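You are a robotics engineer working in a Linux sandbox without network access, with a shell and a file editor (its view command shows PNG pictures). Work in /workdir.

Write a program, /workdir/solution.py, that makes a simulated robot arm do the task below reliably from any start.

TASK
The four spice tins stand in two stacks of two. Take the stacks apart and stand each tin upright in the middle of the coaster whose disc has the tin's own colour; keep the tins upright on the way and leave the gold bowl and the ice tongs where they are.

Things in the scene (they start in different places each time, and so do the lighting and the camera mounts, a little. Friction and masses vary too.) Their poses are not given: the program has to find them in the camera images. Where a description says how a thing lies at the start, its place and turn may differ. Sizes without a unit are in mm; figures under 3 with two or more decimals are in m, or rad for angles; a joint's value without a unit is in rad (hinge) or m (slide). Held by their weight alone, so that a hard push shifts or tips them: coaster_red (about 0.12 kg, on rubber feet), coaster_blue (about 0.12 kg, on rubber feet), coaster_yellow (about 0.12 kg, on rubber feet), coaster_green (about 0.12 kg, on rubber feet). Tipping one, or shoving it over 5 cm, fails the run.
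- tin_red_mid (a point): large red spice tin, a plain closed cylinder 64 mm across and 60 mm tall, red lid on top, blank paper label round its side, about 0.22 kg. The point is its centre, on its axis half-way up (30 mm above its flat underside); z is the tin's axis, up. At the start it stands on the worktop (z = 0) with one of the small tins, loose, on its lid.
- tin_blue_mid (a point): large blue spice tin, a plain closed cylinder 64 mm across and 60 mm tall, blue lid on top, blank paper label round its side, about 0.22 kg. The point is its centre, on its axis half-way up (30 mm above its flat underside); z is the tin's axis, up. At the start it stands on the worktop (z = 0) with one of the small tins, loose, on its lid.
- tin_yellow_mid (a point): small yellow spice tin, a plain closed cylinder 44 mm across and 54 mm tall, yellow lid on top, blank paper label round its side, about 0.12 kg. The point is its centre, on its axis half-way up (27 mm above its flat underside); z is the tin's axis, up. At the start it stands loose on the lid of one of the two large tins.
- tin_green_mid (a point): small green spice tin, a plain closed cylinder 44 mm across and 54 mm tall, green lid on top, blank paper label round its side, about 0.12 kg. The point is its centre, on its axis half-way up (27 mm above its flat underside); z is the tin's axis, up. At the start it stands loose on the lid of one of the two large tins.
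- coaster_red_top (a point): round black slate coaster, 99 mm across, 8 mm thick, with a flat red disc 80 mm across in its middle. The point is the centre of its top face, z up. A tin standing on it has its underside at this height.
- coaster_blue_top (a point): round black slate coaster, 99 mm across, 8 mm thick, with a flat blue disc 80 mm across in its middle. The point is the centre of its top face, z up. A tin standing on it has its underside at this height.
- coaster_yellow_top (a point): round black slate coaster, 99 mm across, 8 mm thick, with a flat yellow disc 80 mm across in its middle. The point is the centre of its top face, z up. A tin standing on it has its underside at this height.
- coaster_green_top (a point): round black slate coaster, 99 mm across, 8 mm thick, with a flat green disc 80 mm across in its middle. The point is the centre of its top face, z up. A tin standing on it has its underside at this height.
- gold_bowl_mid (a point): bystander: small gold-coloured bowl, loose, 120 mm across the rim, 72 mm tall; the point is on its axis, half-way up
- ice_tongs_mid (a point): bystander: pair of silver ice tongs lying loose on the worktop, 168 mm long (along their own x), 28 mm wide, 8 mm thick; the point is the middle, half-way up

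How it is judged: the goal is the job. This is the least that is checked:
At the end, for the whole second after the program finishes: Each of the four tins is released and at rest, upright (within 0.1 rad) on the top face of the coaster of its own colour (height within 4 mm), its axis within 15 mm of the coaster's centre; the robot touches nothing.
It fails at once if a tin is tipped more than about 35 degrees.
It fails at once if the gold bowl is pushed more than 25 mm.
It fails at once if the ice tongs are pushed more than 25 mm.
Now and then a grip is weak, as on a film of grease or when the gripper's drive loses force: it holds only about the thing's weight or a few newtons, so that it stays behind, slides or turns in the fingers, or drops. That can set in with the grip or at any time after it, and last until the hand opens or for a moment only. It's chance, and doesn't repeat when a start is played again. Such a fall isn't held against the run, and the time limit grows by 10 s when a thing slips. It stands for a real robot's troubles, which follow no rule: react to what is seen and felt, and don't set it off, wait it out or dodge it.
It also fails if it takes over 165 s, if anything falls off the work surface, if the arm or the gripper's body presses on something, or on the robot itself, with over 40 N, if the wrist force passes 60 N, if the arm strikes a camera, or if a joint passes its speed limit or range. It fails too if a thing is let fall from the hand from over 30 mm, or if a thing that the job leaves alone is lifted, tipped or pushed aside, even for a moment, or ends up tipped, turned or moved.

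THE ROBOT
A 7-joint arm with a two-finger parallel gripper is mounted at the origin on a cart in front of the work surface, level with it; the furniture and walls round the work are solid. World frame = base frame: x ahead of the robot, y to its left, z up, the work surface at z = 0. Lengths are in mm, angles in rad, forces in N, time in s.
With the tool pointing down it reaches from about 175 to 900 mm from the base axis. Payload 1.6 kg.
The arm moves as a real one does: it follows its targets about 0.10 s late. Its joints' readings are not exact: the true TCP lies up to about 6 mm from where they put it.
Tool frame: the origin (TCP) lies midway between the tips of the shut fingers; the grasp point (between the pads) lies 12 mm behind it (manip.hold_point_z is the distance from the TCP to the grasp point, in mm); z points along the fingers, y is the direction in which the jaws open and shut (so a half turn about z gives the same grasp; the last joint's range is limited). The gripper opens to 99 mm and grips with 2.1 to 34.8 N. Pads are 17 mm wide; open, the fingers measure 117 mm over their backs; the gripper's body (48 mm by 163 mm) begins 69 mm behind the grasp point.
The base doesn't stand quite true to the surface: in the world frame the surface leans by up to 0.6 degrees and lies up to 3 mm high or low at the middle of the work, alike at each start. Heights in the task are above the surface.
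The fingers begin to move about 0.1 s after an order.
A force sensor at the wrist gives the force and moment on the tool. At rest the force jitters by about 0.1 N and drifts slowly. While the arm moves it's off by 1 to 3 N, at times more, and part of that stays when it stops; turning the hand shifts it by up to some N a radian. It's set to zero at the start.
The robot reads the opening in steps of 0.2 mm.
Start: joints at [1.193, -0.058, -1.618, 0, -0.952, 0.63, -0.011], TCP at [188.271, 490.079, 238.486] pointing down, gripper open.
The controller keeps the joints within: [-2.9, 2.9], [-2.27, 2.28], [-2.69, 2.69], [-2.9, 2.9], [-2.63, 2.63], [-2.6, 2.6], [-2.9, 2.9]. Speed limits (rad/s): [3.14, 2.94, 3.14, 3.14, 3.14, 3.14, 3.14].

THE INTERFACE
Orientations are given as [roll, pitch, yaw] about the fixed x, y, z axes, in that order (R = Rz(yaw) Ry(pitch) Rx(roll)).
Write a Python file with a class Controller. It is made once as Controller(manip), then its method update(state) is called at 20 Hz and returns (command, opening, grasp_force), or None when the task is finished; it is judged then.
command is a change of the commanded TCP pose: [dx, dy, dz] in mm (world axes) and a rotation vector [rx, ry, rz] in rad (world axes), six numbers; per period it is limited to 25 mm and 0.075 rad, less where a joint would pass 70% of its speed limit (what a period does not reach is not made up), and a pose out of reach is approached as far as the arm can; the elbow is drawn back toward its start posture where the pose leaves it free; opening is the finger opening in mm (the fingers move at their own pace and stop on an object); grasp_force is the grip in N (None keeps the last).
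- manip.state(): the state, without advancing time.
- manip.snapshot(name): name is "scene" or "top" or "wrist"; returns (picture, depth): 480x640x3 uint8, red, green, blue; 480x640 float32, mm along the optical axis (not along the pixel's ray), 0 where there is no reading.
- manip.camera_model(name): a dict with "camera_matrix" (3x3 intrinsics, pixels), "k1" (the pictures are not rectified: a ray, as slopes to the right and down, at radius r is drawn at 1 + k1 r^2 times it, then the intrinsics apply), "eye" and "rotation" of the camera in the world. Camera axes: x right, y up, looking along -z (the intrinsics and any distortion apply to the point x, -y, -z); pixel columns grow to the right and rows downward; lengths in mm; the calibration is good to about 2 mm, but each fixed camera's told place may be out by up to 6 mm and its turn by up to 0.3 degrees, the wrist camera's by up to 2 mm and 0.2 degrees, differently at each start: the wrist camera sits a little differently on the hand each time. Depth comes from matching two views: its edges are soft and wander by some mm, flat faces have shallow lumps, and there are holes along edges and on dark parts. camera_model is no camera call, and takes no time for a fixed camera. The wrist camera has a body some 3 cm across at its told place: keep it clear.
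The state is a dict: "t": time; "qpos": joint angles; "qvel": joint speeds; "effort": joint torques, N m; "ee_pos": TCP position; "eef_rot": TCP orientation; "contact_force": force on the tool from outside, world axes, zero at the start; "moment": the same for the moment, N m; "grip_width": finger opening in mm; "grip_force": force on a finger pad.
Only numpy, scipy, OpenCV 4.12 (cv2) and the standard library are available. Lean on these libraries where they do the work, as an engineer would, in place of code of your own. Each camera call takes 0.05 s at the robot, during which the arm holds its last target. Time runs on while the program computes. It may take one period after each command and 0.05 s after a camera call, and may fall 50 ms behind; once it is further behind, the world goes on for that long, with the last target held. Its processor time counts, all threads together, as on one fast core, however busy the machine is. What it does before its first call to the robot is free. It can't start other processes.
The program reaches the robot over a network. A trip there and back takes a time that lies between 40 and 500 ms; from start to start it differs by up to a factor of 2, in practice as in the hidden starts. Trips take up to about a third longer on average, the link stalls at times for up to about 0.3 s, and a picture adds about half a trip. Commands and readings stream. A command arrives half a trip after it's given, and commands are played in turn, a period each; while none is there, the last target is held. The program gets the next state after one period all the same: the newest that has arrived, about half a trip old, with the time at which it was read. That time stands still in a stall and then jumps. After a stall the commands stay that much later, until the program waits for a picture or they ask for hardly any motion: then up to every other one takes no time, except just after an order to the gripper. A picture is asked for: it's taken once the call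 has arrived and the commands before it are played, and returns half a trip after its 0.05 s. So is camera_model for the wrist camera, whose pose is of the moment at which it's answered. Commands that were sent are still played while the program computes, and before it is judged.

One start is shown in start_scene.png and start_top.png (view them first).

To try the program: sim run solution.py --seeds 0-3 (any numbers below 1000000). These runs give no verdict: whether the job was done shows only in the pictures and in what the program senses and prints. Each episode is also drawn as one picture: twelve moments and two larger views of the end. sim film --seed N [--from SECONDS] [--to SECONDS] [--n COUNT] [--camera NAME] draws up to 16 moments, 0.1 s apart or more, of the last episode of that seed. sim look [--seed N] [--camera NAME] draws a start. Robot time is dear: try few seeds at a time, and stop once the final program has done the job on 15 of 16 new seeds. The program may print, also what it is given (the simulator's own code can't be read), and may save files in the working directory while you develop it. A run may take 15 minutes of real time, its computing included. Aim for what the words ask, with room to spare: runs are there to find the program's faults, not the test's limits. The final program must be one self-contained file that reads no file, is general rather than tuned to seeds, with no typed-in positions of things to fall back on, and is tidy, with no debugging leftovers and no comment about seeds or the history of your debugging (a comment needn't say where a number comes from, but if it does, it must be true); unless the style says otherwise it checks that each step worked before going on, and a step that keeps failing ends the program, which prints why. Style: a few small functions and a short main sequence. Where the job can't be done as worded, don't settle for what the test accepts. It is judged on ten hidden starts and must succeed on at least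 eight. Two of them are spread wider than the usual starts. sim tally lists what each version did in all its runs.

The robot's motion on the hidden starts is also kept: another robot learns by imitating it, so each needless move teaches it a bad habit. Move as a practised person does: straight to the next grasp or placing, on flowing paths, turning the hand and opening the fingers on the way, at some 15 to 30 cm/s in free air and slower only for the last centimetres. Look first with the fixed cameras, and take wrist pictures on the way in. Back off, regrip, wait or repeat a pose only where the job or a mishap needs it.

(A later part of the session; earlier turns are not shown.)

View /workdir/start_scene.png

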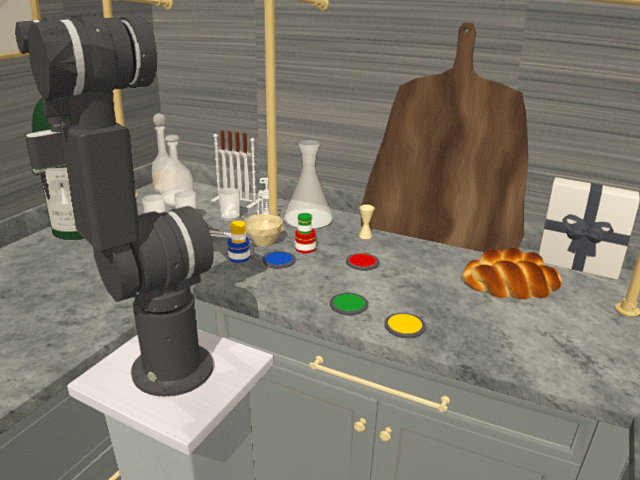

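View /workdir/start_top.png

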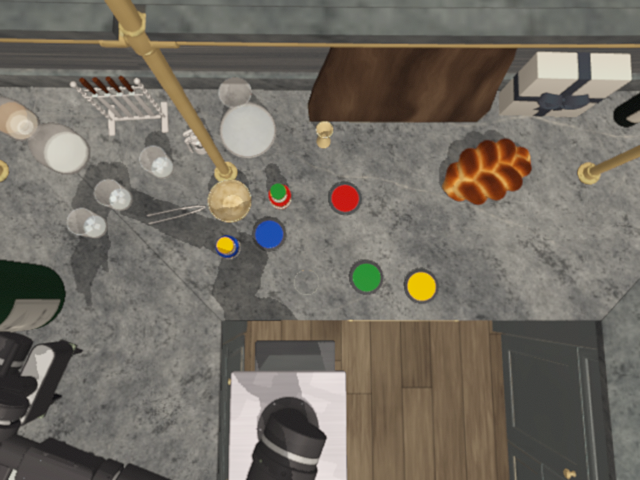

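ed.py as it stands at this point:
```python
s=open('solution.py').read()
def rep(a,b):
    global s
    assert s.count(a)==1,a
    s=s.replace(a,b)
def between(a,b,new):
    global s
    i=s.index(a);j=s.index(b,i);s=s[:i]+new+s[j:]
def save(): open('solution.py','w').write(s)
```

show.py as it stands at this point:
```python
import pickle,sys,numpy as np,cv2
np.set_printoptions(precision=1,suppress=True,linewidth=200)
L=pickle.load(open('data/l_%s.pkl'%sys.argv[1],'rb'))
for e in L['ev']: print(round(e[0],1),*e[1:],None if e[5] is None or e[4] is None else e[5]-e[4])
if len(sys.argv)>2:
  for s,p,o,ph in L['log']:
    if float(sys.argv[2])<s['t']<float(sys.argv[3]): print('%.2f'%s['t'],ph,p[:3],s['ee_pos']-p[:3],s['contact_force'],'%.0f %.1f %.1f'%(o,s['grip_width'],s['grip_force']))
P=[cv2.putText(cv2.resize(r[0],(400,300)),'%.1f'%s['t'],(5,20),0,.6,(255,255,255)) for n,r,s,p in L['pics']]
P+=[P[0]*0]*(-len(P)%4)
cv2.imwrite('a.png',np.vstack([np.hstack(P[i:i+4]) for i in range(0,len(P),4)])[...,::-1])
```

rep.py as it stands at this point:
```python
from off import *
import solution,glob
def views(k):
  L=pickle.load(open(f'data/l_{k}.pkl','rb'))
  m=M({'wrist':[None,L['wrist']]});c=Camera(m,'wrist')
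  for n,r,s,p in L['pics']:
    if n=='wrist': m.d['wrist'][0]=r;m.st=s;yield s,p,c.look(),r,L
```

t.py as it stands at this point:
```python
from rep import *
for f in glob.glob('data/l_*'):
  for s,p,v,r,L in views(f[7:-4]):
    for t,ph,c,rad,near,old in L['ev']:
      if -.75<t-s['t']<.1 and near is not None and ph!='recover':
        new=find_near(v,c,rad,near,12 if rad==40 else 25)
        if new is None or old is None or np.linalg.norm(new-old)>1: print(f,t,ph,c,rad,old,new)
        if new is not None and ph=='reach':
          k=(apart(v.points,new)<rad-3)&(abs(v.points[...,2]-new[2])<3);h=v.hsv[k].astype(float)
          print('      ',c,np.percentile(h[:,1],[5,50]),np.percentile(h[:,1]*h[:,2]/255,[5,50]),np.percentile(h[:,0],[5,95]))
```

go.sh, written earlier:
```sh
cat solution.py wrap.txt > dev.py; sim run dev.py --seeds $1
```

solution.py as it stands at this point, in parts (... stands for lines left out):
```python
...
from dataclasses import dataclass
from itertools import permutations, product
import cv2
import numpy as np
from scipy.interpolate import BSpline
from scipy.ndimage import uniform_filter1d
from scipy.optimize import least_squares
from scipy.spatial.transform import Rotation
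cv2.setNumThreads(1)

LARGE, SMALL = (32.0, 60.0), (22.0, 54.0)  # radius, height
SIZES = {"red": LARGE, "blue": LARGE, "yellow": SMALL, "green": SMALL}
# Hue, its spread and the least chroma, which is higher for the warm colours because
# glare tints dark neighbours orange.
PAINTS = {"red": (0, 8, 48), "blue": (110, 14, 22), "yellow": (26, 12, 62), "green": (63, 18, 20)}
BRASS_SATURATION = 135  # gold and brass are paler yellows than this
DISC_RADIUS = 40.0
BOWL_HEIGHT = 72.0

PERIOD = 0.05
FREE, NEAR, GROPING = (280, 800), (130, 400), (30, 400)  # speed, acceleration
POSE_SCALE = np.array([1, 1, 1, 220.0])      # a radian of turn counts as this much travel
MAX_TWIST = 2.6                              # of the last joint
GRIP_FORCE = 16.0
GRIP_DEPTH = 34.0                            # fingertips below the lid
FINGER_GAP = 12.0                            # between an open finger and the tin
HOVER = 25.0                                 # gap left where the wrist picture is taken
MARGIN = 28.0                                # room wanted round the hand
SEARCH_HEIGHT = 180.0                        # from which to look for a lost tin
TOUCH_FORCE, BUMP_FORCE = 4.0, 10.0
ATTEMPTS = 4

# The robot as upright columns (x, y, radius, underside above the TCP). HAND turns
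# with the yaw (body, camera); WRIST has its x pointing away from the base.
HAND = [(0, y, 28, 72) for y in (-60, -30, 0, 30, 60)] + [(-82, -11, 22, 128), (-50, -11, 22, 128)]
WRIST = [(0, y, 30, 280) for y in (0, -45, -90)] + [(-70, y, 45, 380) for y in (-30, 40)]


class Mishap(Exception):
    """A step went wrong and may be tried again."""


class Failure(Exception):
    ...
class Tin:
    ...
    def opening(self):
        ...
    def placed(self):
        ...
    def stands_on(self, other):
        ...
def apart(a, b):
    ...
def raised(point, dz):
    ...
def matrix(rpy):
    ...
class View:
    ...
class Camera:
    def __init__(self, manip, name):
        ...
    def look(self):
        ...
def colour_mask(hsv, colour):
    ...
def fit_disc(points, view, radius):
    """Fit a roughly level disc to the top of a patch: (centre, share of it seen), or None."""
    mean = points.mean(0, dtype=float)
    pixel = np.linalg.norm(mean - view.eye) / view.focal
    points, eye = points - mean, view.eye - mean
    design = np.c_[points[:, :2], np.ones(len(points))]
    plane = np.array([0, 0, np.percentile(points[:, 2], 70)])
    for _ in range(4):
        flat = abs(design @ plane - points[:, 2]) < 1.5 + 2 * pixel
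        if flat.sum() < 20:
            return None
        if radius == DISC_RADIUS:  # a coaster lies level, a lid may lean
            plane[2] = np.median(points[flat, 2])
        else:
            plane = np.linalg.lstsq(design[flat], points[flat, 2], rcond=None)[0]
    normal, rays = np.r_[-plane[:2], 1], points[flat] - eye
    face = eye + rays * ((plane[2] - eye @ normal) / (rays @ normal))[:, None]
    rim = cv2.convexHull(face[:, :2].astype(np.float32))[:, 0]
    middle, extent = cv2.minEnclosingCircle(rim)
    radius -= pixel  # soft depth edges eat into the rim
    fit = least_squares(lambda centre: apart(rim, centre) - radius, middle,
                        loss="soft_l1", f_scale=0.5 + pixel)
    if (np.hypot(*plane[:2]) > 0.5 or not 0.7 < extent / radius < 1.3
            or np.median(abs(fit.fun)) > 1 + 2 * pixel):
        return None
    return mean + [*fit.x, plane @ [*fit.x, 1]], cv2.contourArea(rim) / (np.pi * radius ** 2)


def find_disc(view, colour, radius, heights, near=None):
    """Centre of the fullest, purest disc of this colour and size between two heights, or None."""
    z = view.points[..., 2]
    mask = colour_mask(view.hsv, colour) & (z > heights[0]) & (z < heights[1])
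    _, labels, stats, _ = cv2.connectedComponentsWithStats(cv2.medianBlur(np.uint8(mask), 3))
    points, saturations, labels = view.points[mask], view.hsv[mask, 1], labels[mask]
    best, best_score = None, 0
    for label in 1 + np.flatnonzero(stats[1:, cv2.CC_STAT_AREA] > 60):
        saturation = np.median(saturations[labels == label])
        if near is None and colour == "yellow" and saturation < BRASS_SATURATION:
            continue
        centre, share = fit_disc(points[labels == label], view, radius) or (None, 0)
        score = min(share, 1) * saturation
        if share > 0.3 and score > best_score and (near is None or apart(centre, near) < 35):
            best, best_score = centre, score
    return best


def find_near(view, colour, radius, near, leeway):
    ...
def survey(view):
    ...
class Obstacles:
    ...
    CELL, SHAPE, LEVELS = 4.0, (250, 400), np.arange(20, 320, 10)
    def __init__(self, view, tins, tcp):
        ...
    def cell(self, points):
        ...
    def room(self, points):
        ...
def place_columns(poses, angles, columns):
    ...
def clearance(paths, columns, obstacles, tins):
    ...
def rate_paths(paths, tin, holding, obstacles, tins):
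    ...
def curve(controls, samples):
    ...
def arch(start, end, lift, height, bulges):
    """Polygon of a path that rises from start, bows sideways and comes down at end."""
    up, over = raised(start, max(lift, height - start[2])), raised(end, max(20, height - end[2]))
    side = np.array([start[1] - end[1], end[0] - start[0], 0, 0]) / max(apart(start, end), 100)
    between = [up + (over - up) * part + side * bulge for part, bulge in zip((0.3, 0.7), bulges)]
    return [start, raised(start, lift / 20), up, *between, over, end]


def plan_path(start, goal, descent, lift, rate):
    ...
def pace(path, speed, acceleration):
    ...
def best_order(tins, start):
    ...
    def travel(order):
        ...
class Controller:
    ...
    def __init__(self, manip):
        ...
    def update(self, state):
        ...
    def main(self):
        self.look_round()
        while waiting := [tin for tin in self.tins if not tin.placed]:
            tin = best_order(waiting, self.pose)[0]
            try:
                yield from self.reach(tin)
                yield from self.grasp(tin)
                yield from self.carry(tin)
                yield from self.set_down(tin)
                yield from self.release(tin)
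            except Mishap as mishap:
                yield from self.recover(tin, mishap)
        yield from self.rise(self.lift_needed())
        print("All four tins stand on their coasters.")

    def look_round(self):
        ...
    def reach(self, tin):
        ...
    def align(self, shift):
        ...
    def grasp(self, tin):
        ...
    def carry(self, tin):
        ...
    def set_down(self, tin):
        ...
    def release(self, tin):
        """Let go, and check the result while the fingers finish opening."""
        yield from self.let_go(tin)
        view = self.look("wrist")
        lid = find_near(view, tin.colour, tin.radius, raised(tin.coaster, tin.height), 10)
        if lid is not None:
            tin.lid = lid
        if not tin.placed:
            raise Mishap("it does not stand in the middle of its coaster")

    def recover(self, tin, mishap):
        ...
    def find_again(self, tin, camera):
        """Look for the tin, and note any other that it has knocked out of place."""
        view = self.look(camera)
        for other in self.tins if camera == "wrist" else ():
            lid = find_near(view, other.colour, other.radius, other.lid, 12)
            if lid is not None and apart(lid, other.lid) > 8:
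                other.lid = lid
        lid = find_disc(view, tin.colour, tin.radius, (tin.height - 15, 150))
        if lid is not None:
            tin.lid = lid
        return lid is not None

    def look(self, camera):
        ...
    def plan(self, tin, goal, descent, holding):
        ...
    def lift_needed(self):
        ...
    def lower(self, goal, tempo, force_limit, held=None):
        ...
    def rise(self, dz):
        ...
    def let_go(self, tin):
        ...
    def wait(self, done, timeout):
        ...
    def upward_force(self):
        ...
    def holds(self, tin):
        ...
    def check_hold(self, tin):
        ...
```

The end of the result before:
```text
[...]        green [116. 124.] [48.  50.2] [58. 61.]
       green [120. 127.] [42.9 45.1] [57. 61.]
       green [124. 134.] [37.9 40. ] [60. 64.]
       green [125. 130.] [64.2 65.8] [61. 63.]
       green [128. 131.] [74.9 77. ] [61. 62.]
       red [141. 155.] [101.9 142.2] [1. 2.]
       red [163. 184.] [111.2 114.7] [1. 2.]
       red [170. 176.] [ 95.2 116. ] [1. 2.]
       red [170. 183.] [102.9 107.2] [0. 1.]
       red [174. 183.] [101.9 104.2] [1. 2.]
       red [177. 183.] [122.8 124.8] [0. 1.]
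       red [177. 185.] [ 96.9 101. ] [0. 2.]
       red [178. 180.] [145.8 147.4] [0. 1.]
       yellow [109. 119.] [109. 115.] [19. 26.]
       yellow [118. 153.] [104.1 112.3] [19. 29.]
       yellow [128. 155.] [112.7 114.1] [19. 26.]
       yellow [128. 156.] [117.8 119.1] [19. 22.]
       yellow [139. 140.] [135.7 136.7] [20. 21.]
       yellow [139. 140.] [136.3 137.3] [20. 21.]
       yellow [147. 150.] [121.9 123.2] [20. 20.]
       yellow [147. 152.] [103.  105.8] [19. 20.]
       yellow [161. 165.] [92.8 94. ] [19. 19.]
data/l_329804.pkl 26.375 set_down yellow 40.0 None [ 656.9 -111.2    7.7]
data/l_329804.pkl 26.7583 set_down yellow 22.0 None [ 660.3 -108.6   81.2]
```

```bash
cd /workdir; python3 - <<'E'
from ed import *
rep('BRASS_SATURATION = 135  # gold and brass are paler yellows than this','BRASS_PURITY = 215  # saturation plus chroma; gold and brass are duller yellows than this')
rep('points, saturations, labels = view.points[mask], view.hsv[mask, 1], labels[mask]','points, labels = view.points[mask], labels[mask]\n    purities = view.hsv[mask, 1] * (1 + view.hsv[mask, 2] / 255)')
rep('saturation = np.median(saturations[','purity = np.median(purities[')
rep('saturation < BRASS_SATURATION','purity < BRASS_PURITY');rep('* saturation','* purity')
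save()
E
cat > inj.txt <<'E'

_D=Controller
class Controller(_D):
    n=0; done=0; hold=0; last=None
    def update(s,st):
        r=super().update(st)
        s.n=s.n+1 if s.phase=='carry' else 0
        k=sum(t.placed for t in s.tins)
        if r and s.done<=k and s.n==(17,24,20,26)[k%4]: s.done=k+1; s.hold=5; s.w=st['grip_width']+3; print('drop',st['t'],s.pose)
        if r and s.hold: s.hold-=1; return r[0],s.w,r[2]
        return r
E
cat solution.py wrap.txt inj.txt > inj.py; sim run inj.py --seeds 0-2
```

```text
seed 0: ran (9.12 s, 0.22 s of it while the program computed)
  peaks (forces smoothed over 0.04 s; joint_speed as a share of its limit): {'wrist_N': 2.3, 'joint_speed': 0.19}
  printed:
    drop 5.175 [541.6  34.  125.5  -1.9]
    The yellow tin: it slipped out of the fingers.
    Stopped: the yellow tin is nowhere to be seen standing upright.
    log 353688 t 7.1667
     unseen [(6.425, 'recover', 'red', 32.0), (6.425, 'recover', 'yellow', 22.0), (6.425, 'recover', 'yellow', 22.0), (7.3833, 'recover', 'red', 32.0), (7.3833, 'recover', 'yellow', 22.0), (7.3833, 'recover', 'yellow', 22.0), (7.5917, 'recover', 'yellow', 22.0), (7.775, 'recover', 'yellow', 22.0)]
seed 1: ran (8.5 s, 0.23 s of it while the program computed)
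  peaks (forces smoothed over 0.04 s; joint_speed as a share of its limit): {'wrist_N': 1.99, 'joint_speed': 0.2}
  printed:
    drop 4.7583 [479.4  52.1 112.9  -1.9]
    The green tin: it slipped out of the fingers.
    Stopped: the green tin is nowhere to be seen standing upright.
    log 353454 t 6.7417
     unseen [(5.8417, 'recover', 'red', 32.0), (5.8417, 'recover', 'blue', 32.0), (5.8417, 'recover', 'yellow', 22.0), (5.8417, 'recover', 'green', 22.0), (5.8417, 'recover', 'green', 22.0), (6.9, 'recover', 'red', 32.0), (6.9, 'recover', 'blue', 32.0), (6.9, 'recover', 'yellow', 22.0), (6.9, 'recover', 'green', 22.0), (6.9, 'recover', 'green', 22.0), (7.025, 'recover', 'green', 22.0), (7.175, 'recover', 'green', 22.0)]
seed 2: ran (8.92 s, 0.23 s of it while the program computed)
  peaks (forces smoothed over 0.04 s; joint_speed as a share of its limit): {'wrist_N': 2.27, 'joint_speed': 0.17}
  printed:
    drop 4.975 [586.5 174.5 135.9  -1.9]
    The green tin: it slipped out of the fingers.
    Stopped: the green tin is nowhere to be seen standing upright.
    log 339792 t 7.1583
     unseen [(6.4667, 'recover', 'red', 32.0), (6.4667, 'recover', 'green', 22.0), (6.4667, 'recover', 'green', 22.0), (7.3167, 'recover', 'red', 32.0), (7.3167, 'recover', 'green', 22.0), (7.3167, 'recover', 'green', 22.0), (7.4667, 'recover', 'green', 22.0), (7.6, 'recover', 'green', 22.0)]
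seed 0 drawn, picture: /workdir/pics/film_20_0.png
seed 1 drawn, picture: /workdir/pics/film_20_1.png
seed 2 drawn, picture: /workdir/pics/film_20_2.png
3 run
```

```bash
cd /workdir; python3 - <<'E'
import cv2,numpy as np
cv2.imwrite('a.png',np.vstack([cv2.imread(f'pics/film_20_{i}.png')[675:] for i in range(3)]))
E
sim film --seed 1 --from 4.9 --to 6.4 --n 16 --camera wrist
```

View /workdir/a.png

```text
picture: /workdir/pics/part_0_1.png
```

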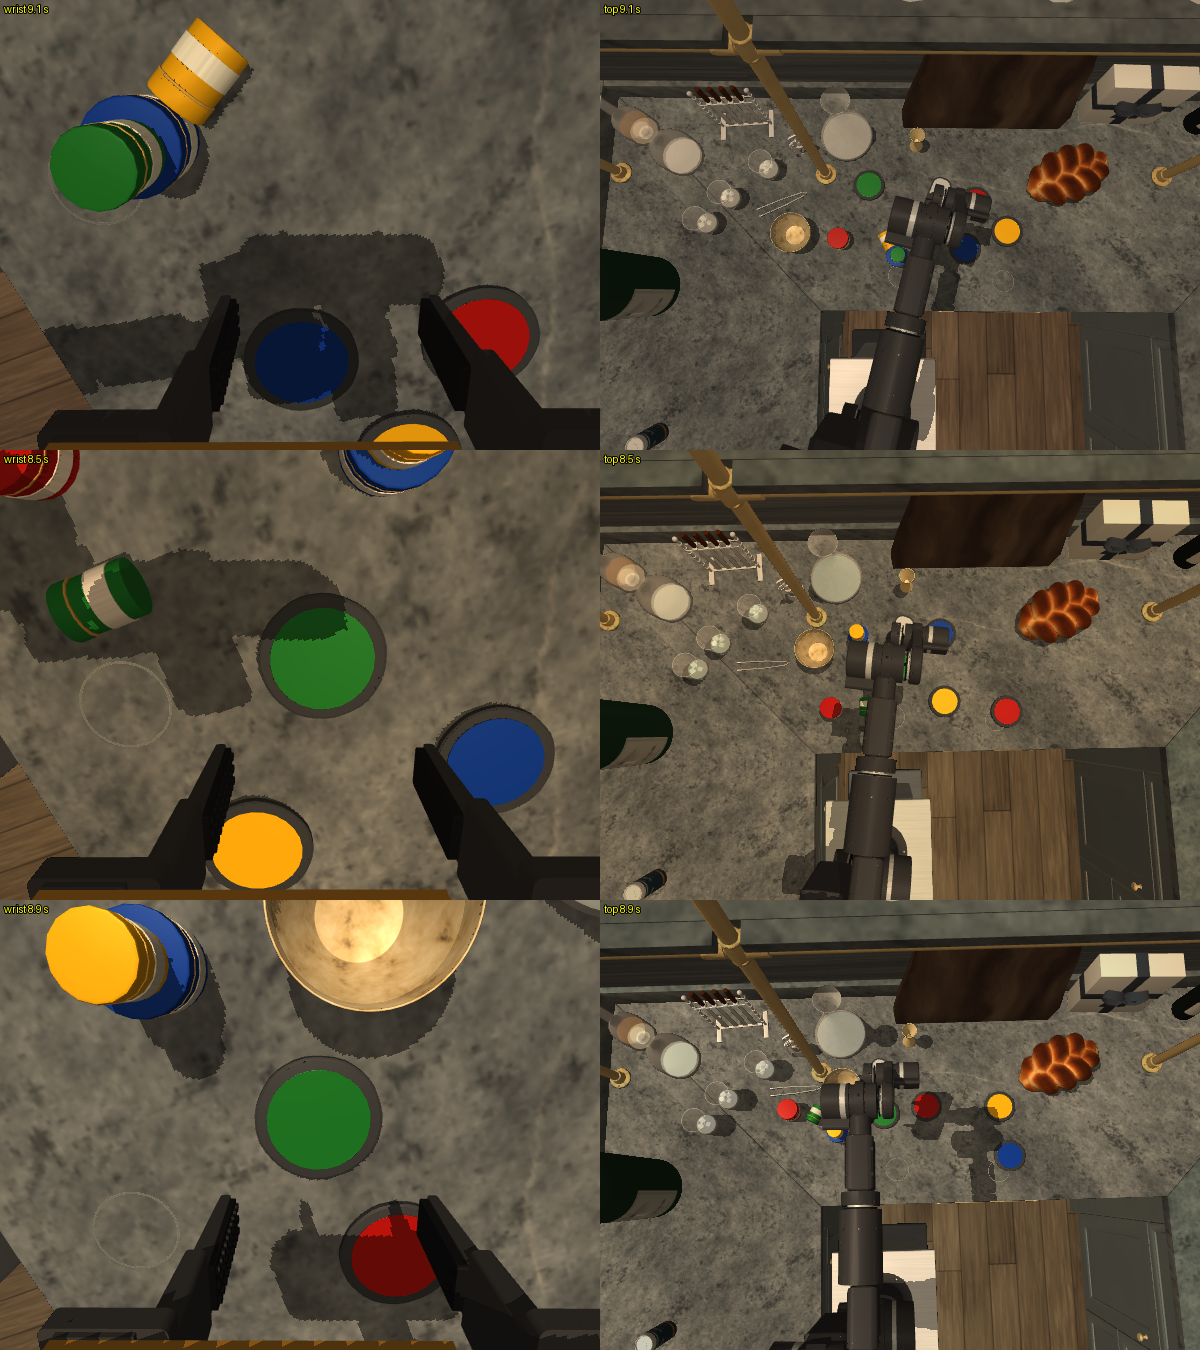

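View /workdir/pics/part_0_1.png

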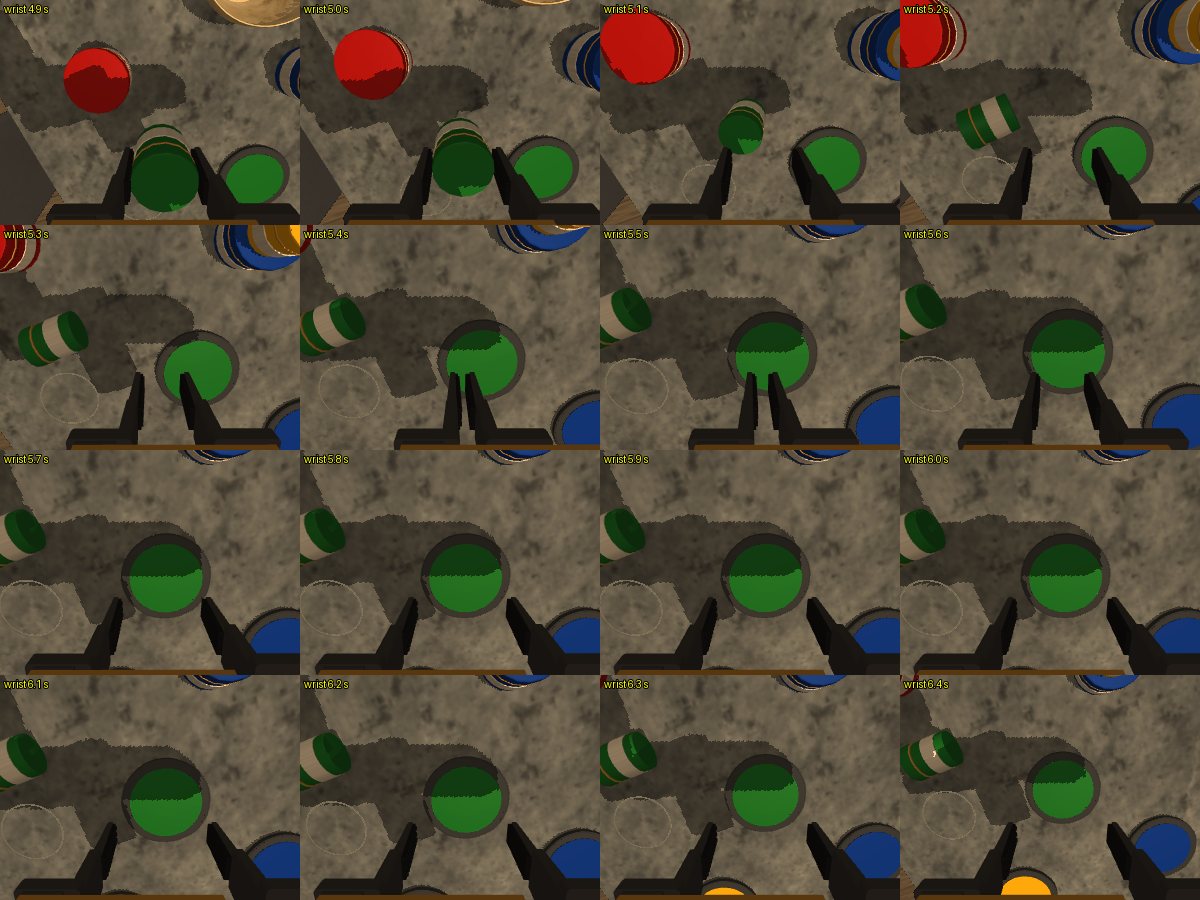

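```bash
cd /workdir; python3 - <<'E'
from ed import *
between('    between = [up +','    return [start, raised','''    between = [up + (over - up) * [part, part, climb, part] + side * bulge
               for part, climb, bulge in zip((0.3, 0.7), (0.75, 1), bulges)]
''')
rep('rises from start, bows sideways and comes down at end','rises from start, soon levels out, bows sideways and comes down at end')
rep('raised(end, max(20, height','raised(end, max(15, height')
save()
E
python3 off.py | grep -o 'gap [-0-9]*' | sort -k2 -n | head -5 | xargs
sed -i 's/(17,24,20,26)/(24,22,18,22)/; s/s.hold=5/s.hold=4/' inj.txt; cat solution.py wrap.txt inj.txt > inj.py; sim run inj.py --seeds 0-2 | cut -c1-220
```

```text
gap 17 gap 21 gap 21 gap 22 gap 23
seed 0: ran (47.68 s, 0.53 s of it while the program computed)
  peaks (forces smoothed over 0.04 s; joint_speed as a share of its limit): {'wrist_N': 16.21, 'joint_speed': 0.25}
  printed:
    drop 5.5333 [549.7 -54.5  86.5  -2. ]
    The yellow tin: it slipped out of the fingers.
    drop 17.6333 [557.5 -35.7  77.3  -2.3]
    The red tin: it slipped out of the fingers.
    drop 30.15 [ 430.3 -155.2   77.2   -2.3]
    The blue tin: it slipped out of the fingers.
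    drop 43.325 [ 537.4 -295.2  110.    -2.3]
    The yellow tin: it slipped out of the fingers.
    Stopped: the yellow tin is nowhere to be seen standing upright.
    log 353688 t 45.5583
    green:[ 0.8  0.1 -3. ] red:[ 0.9 -0.8 -1.8] blue:[ 0.7 -0.4 -1.4] unseen [(6.7, 'recover', 'red', 32.0), (6.7, 'recover', 'blue', 32.0), (6.7, 'recover', 'yellow', 22.0), (6.7, 'recover', 'green', 22.0), (18.9833, 'r
seed 1: ran (8.8 s, 0.18 s of it while the program computed)
  peaks (forces smoothed over 0.04 s; joint_speed as a share of its limit): {'wrist_N': 1.96, 'joint_speed': 0.21}
  printed:
    drop 5.075 [522.7 -15.   71.1  -1.9]
    The green tin: it slipped out of the fingers.
    Stopped: the green tin is nowhere to be seen standing upright.
    log 353454 t 7.0417
     unseen [(6.0917, 'recover', 'red', 32.0), (6.0917, 'recover', 'blue', 32.0), (6.0917, 'recover', 'yellow', 22.0), (6.0917, 'recover', 'green', 22.0), (6.0917, 'recover', 'green', 22.0), (7.1833, 'recover', 'red', 32
seed 2: ran (9.37 s, 0.2 s of it while the program computed)
  peaks (forces smoothed over 0.04 s; joint_speed as a share of its limit): {'wrist_N': 2.16, 'joint_speed': 0.16}
  printed:
    drop 5.3333 [582.2  76.7 135.   -1.9]
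    The green tin: it slipped out of the fingers.
    Stopped: the green tin is nowhere to be seen standing upright.
    log 339792 t 7.6167
     unseen [(6.7167, 'recover', 'red', 32.0), (6.7167, 'recover', 'blue', 32.0), (6.7167, 'recover', 'yellow', 22.0), (6.7167, 'recover', 'green', 22.0), (6.7167, 'recover', 'green', 22.0), (7.7667, 'recover', 'red', 32
seed 0 drawn, picture: /workdir/pics/film_23_0.png
seed 1 drawn, picture: /workdir/pics/film_23_1.png
seed 2 drawn, picture: /workdir/pics/film_23_2.png
3 run
```

```bash
cd /workdir; python3 - <<'E'
import cv2,numpy as np
cv2.imwrite('b.png',np.vstack([cv2.imread(f'pics/film_23_{i}.png')[675:] for i in range(3)]))
E
python3 show.py 353688 | grep -v 'None None$'
```

View /workdir/b.png

```text
3.0 reach yellow 22.0 [518.  140.  114.1] [511.8 139.6 113.6] [-6.2 -0.4 -0.6]
6.7 recover yellow 22.0 None [ 501.  -133.5   41.9] None
8.2 reach green 22.0 [457.5 -45.4 114.7] [454.9 -42.1 112.7] [-2.6  3.3 -2. ]
11.6 set_down green 40.0 [686.4  51.2   9.5] [685.1  51.    9. ] [-1.3 -0.2 -0.5]
11.6 set_down green 22.0 [686.4  51.2  88.5] [685.6  51.7  90.5] [-0.8  0.5  2. ]
13.4 release green 22.0 [685.1  51.   63. ] [685.9  51.1  60. ] [ 0.8  0.1 -3. ]
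15.2 reach red 32.0 [511.8 139.6  59.6] [507.3 138.3  57.4] [-4.6 -1.3 -2.2]
19.0 recover red 32.0 None [550.3 -51.   60.3] None
20.4 reach red 32.0 [550.3 -51.   60.3] [550.3 -49.9  58.7] [-0.   1.1 -1.6]
23.9 set_down red 40.0 [ 631.8 -292.9   10. ] [ 632.8 -288.9    8.9] [ 1.   4.1 -1.1]
23.9 set_down red 32.0 [ 631.8 -292.9   95. ] [ 631.  -292.2   95.8] [-0.8  0.8  0.7]
25.5 release red 32.0 [ 632.8 -288.9   68.9] [ 633.7 -289.7   67.1] [ 0.9 -0.8 -1.8]
27.8 reach blue 32.0 [457.5 -45.4  60.7] [453.7 -39.   58.5] [-3.8  6.4 -2.2]
32.0 recover blue 32.0 None [ 419.2 -176.1   61.1] None
33.6 reach blue 32.0 [ 419.2 -176.1   61.1] [ 418.9 -175.3   60.5] [-0.3  0.8 -0.6]
36.6 set_down blue 40.0 [ 483.3 -255.7   10.3] [ 485.  -252.6   10.1] [ 1.7  3.1 -0.3]
36.6 set_down blue 32.0 [ 483.3 -255.7   95.3] [ 482.6 -255.3   95.8] [-0.7  0.4  0.5]
37.9 release blue 32.0 [ 485.  -252.6   70.1] [ 485.7 -253.    68.7] [ 0.7 -0.4 -1.4]
39.5 reach yellow 22.0 [ 501.  -133.5   41.9] [ 507.3 -166.5   40.1] [  6.3 -33.   -1.8]
45.9 recover blue 32.0 [ 485.7 -253.    68.7] [ 484.1 -254.1   68.8] [-1.6 -1.1  0.1]
```

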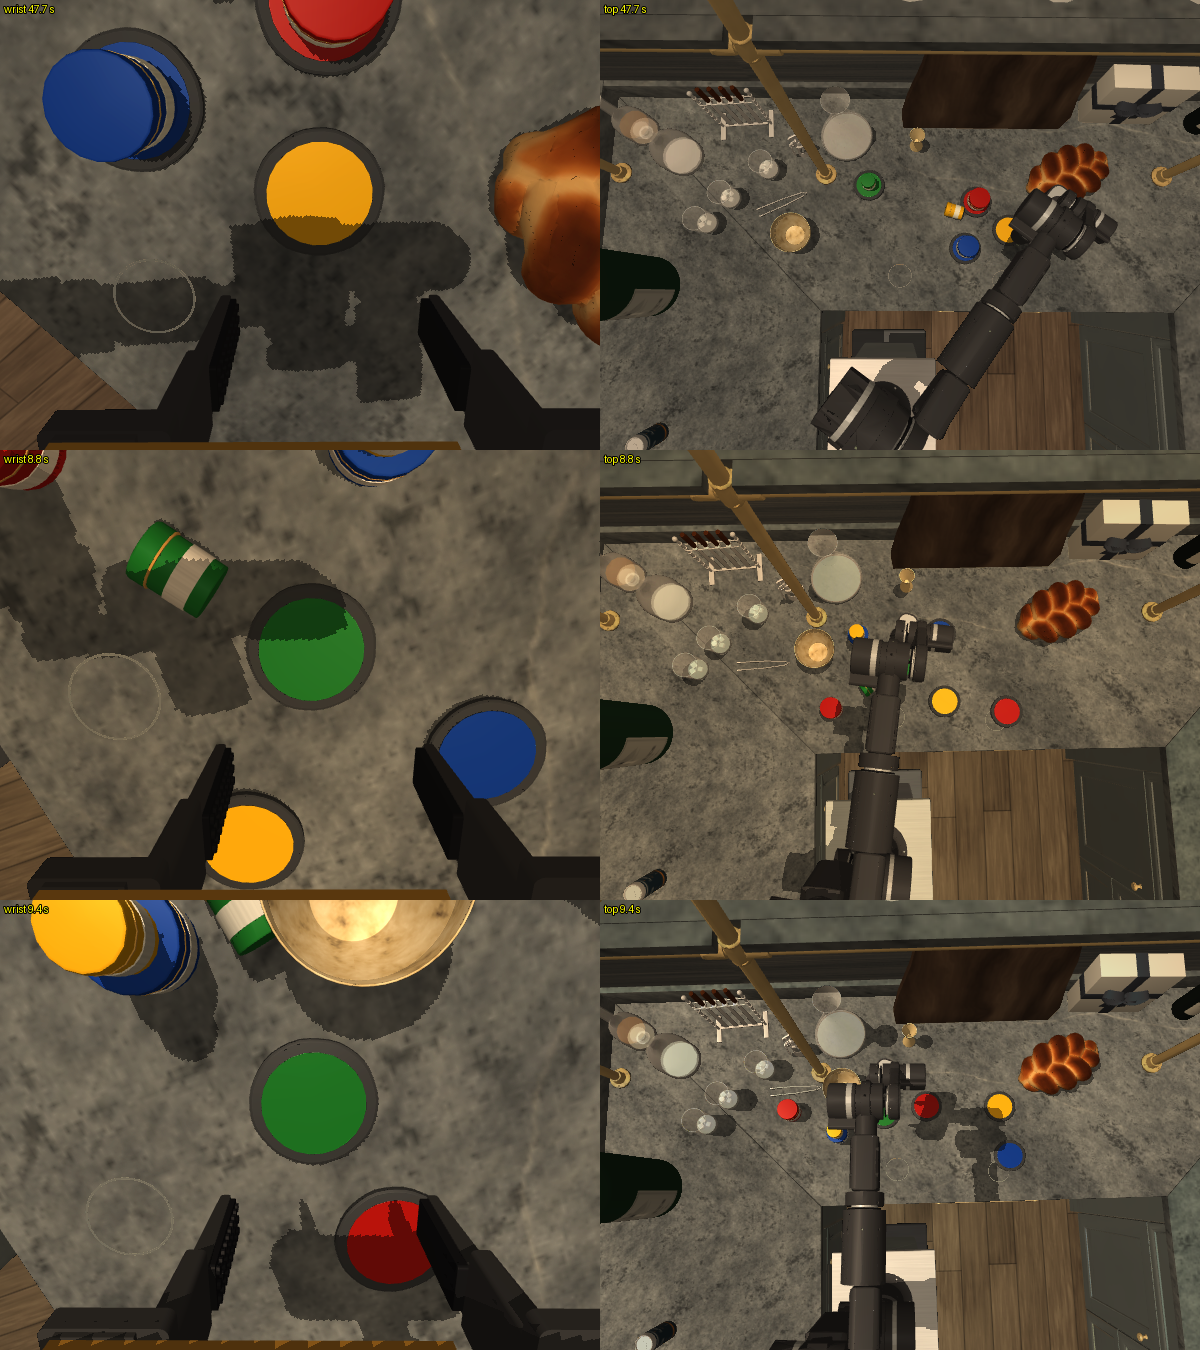

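```bash
cd /workdir; python3 - <<'E'
from ed import *
rep('''        if lid is not None:
            tin.lid = lid
        return lid is not None
''','''        if lid is None or lid[2] < tin.height - 6:  # lower than that, it lies on its side
            return False
        tin.lid = lid
        return True
''')
rep('''            tin = best_order(waiting, self.pose)[0]
''','''            unfinished = [tin for tin in waiting if tin.mishaps]
            tin = best_order(unfinished or waiting, self.pose)[0]
''')
rep('(0, y, 30, 280) for y in (0, -45, -90)','(0, y, 27, 280) for y in (0, -30, -60, -92)')
rep('''    return mean + [*fit.x, plane @ [*fit.x, 1]], cv2.contourArea(rim) / (np.pi * radius ** 2)''','''    return mean + [*fit.x, plane @ [*fit.x, 1]], cv2.contourArea(rim) / (np.pi * radius ** 2)''')
save()
E
cat > t.py <<'E'
from rep import *
import solution
src=open('solution.py').read().replace("    return mean + [*fit.x","    if radius<40: print('   ',radius,mean,'res',np.median(abs(fit.fun)).round(2),'rough',(design@plane-points[:,2])[flat].std().round(2),'px',round(pixel,2),'share',round(cv2.contourArea(rim) / (np.pi * radius ** 2),2))\n    return mean + [*fit.x")
exec(src,solution.__dict__)
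for k in (353688,353454):
 for s,p,v,r,L in views(k):
  for c in SIZES:
    if solution.find_disc(v,c,SIZES[c][0],(39,150)) is not None: print(round(s['t'],1),c)
E
python3 t.py | paste - - ; rm -f pics/look*; time (for i in $(seq 200 229); do sim look --seed $i --camera top >/dev/null; done); python3 - <<'E'
import cv2,glob,numpy as np
P=[cv2.imread(f) for f in glob.glob('/workdir/pics/look*')];print(len(P),P[0].shape)
P=[p[140:320,110:400] for p in P];P+=[P[0]*0]*(-len(P)%5)
cv2.imwrite('/workdir/a.png',np.vstack([np.hstack(P[i:i+5]) for i in range(0,len(P),5)]))
E
```

View /workdir/a.png

```text
    31.49732764890954 [508.8 153.5  59.3] res 0.21 rough 0.67 px 0.5 share 0.74	3.0 red
    21.590957684902918 [512.4 141.9 111.3] res 0.22 rough 0.42 px 0.41 share 0.96	3.0 yellow
    21.588575118455267 [ 492.1 -133.7   42.2] res 0.53 rough 0.98 px 0.41 share 0.4	6.7 yellow
    31.500754598568495 [458.1 -25.7  58.3] res 0.29 rough 0.59 px 0.5 share 0.77	8.2 blue
    21.595291147733718 [455.3 -40.8 112. ] res 0.14 rough 0.39 px 0.4 share 0.98	8.2 green
    21.633687049891712 [695.5  65.9  42.4] res 0.43 rough 1.2 px 0.37 share 0.13	    21.683461586715783 [694.2  66.5  68.6] res 0.29 rough 1.17 px 0.32 share 0.2
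    21.705913788112262 [687.   53.7  89.6] res 0.23 rough 0.35 px 0.29 share 0.97	11.6 green
    21.712438759776386 [687.2  53.1  59.1] res 0.25 rough 0.36 px 0.29 share 0.96	13.4 green
    31.589731818089483 [508.5 139.9  57. ] res 0.34 rough 0.33 px 0.41 share 0.97	15.2 red
    31.593054295694767 [563.7 -64.2  58.5] res 0.18 rough 0.47 px 0.41 share 0.34	    31.569651865859264 [570.9 -68.9  41.2] res 0.31 rough 1.26 px 0.43 share 0.11
19.0 red	    31.595753664456506 [551.6 -48.5  58.3] res 0.28 rough 0.33 px 0.4 share 0.97
20.4 red	    31.521295747156422 [469.5 -49.5  60.7] res 1.63 rough 0.51 px 0.48 share 0.36
20.4 blue	    21.438593581258708 [ 509.3 -157.5   47.2] res 0.34 rough 0.64 px 0.56 share 0.13
    31.685407362257212 [ 648.9 -273.    71.8] res 0.14 rough 1.19 px 0.31 share 0.16	    31.706336657500774 [ 633.7 -289.8   95.3] res 0.33 rough 0.3 px 0.29 share 0.95
23.9 red	    31.68951227244356 [ 652.  -270.2   44.1] res 0.25 rough 1.19 px 0.31 share 0.16
    31.708639810205426 [ 636.6 -286.6   66.6] res 0.31 rough 0.3 px 0.29 share 0.94	25.5 red
    31.59546464777945 [455.  -37.6  58.1] res 0.27 rough 0.33 px 0.4 share 0.97	27.8 blue
    31.606091177745295 [ 445.7 -177.3   41.7] res 0.12 rough 1.29 px 0.39 share 0.13	    31.617813253645085 [ 424.3 -178.2   60.5] res 0.16 rough 0.35 px 0.38 share 0.85
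32.0 blue	    21.639047442970195 [ 498.9 -170.7   41.8] res 1.36 rough 1.02 px 0.36 share 0.41
32.0 yellow	    31.59805634053387 [ 420.1 -173.8   60.1] res 0.22 rough 0.34 px 0.4 share 0.97
33.6 blue	    21.568464116206773 [ 498.6 -169.4   41.4] res 1.44 rough 1.02 px 0.43 share 0.41
33.6 yellow	    31.68524998671978 [ 496.3 -232.3   72.2] res 0.29 rough 1.19 px 0.31 share 0.15
    31.705453624856943 [ 484.8 -252.2   95.4] res 0.31 rough 0.29 px 0.29 share 0.96	36.6 blue
    21.640521814744154 [ 499.7 -171.1   42.4] res 0.31 rough 1.03 px 0.36 share 0.42	36.6 yellow
    31.68361312399069 [ 499.2 -230.    44.8] res 0.33 rough 1.22 px 0.32 share 0.15	    31.70388998392069 [ 487.5 -250.1   68.1] res 0.32 rough 0.3 px 0.3 share 0.95
37.9 blue	    21.692483304503003 [ 499.2 -170.8   41.8] res 1.07 rough 1.03 px 0.31 share 0.41
37.9 yellow	    21.561750852660914 [ 498.9 -169.9   41.1] res 1.58 rough 0.92 px 0.44 share 0.37
39.5 yellow	    31.612322490449696 [ 500.1 -269.    66.6] res 0.09 rough 0.51 px 0.39 share 0.27
    31.577993477002536 [ 506.9 -268.1   45. ] res 0.34 rough 1.34 px 0.42 share 0.2	    31.446375802638418 [ 617.6 -305.5   66.4] res 0.35 rough 0.47 px 0.55 share 0.23
    31.30126082260346 [ 646.8 -513.    64. ] res 1.68 rough 1.26 px 0.7 share 0.3	45.9 red
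    31.40583863931725 [ 485.4 -253.9   68.2] res 0.23 rough 0.42 px 0.59 share 0.98	45.9 blue
    31.50456992629904 [431.8 150.   59.2] res 0.32 rough 0.59 px 0.5 share 0.76	2.6 red
    21.59737401673157 [424.3 137.4 112.9] res 0.22 rough 0.4 px 0.4 share 0.97	2.6 green
    31.420435116601226 [634.2  30.3  57.6] res 0.17 rough 0.56 px 0.58 share 0.12	
30 (480, 640, 3)

real	1m17.445s
user	0m0.863s
sys	0m0.167s
```

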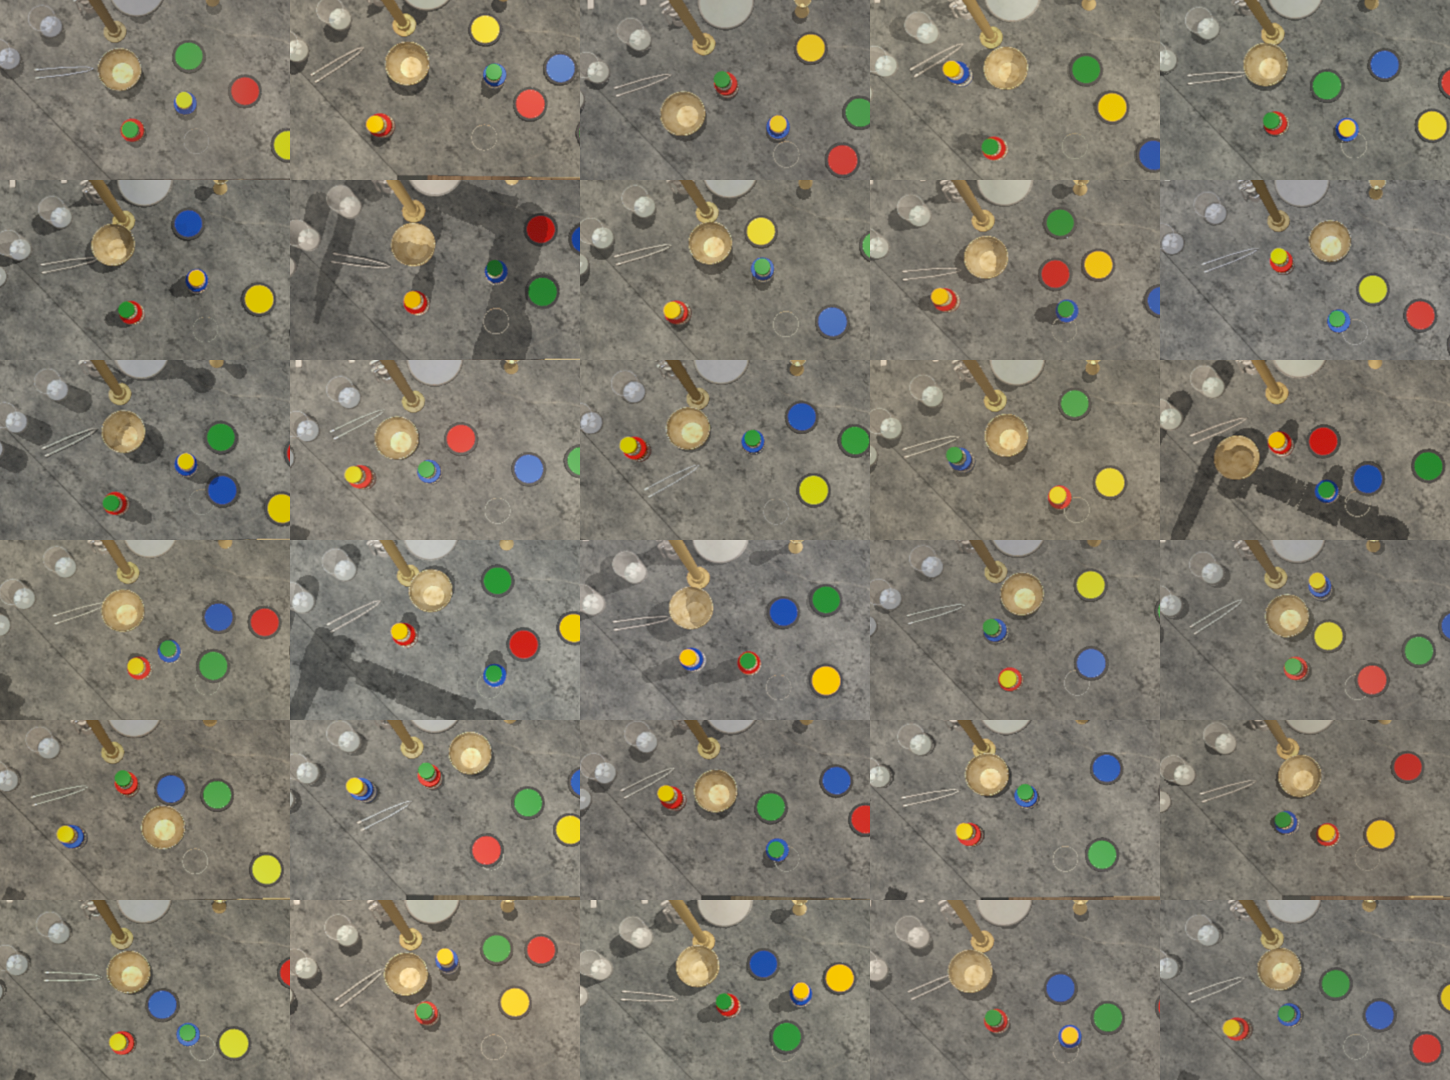

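```bash
cd /workdir; python3 - <<'E'
from ed import *
rep('''    best, best_score = None, 0
''','''    least_share = 0.3 if radius == DISC_RADIUS else 0.5  # a held tin hides much of its coaster
    best, best_score = None, 0
''')
rep('if share > 0.3 and','if share > least_share and')
save()
E
S=$(python3 - <<'E'
import glob,os
F=glob.glob('/workdir/pics/look*');O=sorted(F,key=os.path.getmtime)
print(','.join(str(200+O.index(F[i])) for i in (3,6,15,19,21,26)))
E
); echo $S
cat >> wrap.txt <<'E'
_pp=plan_path; _L['gaps']=[]
def plan_path(start,goal,descent,lift,rate):
    p=_pp(start,goal,descent,lift,rate); _L['gaps'].append(int(rate(np.r_[p[40:],raised(p[-1:],-descent)][None])[1][0])); return p
E
sed -i "s/print('log',k,'t',st\['t'\])/print('log',k,'gaps',_L['gaps'])/; s/if e\[5\] is None\])/if e[5] is None and e[1]!='recover'])/" wrap.txt; sh go.sh $S
```

```text
229,205,226,222,208,220
seed 229: ran (34.55 s, 0.19 s of it while the program computed)
  peaks (forces smoothed over 0.04 s; joint_speed as a share of its limit): {'wrist_N': 16.79, 'joint_speed': 0.24}
  printed:
    All four tins stand on their coasters.
    log 327140 gaps [33, 24, 51, 33, 27, 33, 35, 31]
    yellow:[-1.7 -0.3 -0.8] green:[ 0.9  0.1 -1.7] blue:[-1.6  0.1 -0.8] red:[-0.3 -0.3 -1.4] unseen []
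seed 205: ran (32.22 s, 0.18 s of it while the program computed)
  peaks (forces smoothed over 0.04 s; joint_speed as a share of its limit): {'wrist_N': 19.92, 'joint_speed': 0.24}
  printed:
    All four tins stand on their coasters.
    log 330885 gaps [58, 28, 54, 59, 28, 21, 50, 23]
    yellow:[ 1.8 -1.5 -0.9] green:[ 1.2 -0.9 -1.5] red:[ 0.2 -1.  -0.6] blue:[ 1.2  0.1 -2.3] unseen []
seed 226: ran (30.51 s, 0.23 s of it while the program computed)
  peaks (forces smoothed over 0.04 s; joint_speed as a share of its limit): {'wrist_N': 10.58, 'joint_speed': 0.23}
  printed:
    All four tins stand on their coasters.
    log 347007 gaps [38, 24, 41, 60, 24, 23, 42, 35]
    yellow:[-1.2 -0.3 -1. ] green:[ 1.2 -0.9 -1.1] blue:[ 0.9 -0.1 -0.9] red:[-0.2  0.  -0.3] unseen []
seed 222: ran (30.04 s, 0.19 s of it while the program computed)
  peaks (forces smoothed over 0.04 s; joint_speed as a share of its limit): {'wrist_N': 18.79, 'joint_speed': 0.39}
  printed:
    All four tins stand on their coasters.
    log 326739 gaps [45, 38, 28, 24, 28, 34, 23, 31]
    green:[ 0.1 -0.6 -0.9] yellow:[-0.4  0.5 -1.5] red:[-0.8  0.1  0.6] blue:[ 0.7 -0.3 -0.5] unseen []
seed 208: ran (33.97 s, 0.26 s of it while the program computed)
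  peaks (forces smoothed over 0.04 s; joint_speed as a share of its limit): {'wrist_N': 29.77, 'joint_speed': 0.21}
  printed:
    All four tins stand on their coasters.
    log 359849 gaps [57, 36, 29, 35, 18, 20, 35, 38]
    yellow:[ 0.5 -1.7 -0.7] green:[-0.  -0.8 -0.8] red:[-1.2 -0.2  0.6] blue:[-0.7 -0.8 -0.7] unseen []
seed 220: ran (31.78 s, 0.28 s of it while the program computed)
  peaks (forces smoothed over 0.04 s; joint_speed as a share of its limit): {'wrist_N': 20.09, 'joint_speed': 0.24}
  printed:
    All four tins stand on their coasters.
    log 353664 gaps [40, 25, 29, 22, 23, 35, 23, 27]
    green:[ 2.1  0.4 -3.1] yellow:[ 1.6 -0.7 -0. ] red:[-0.9  0.2  1.5] blue:[ 0.5 -1.  -1.7] unseen []
seed 205 drawn, picture: /workdir/pics/film_29_205.png
seed 208 drawn, picture: /workdir/pics/film_29_208.png
seed 220 drawn, picture: /workdir/pics/film_29_220.png
seed 222 drawn, picture: /workdir/pics/film_29_222.png
seed 226 drawn, picture: /workdir/pics/film_29_226.png
seed 229 drawn, picture: /workdir/pics/film_29_229.png
6 run
```

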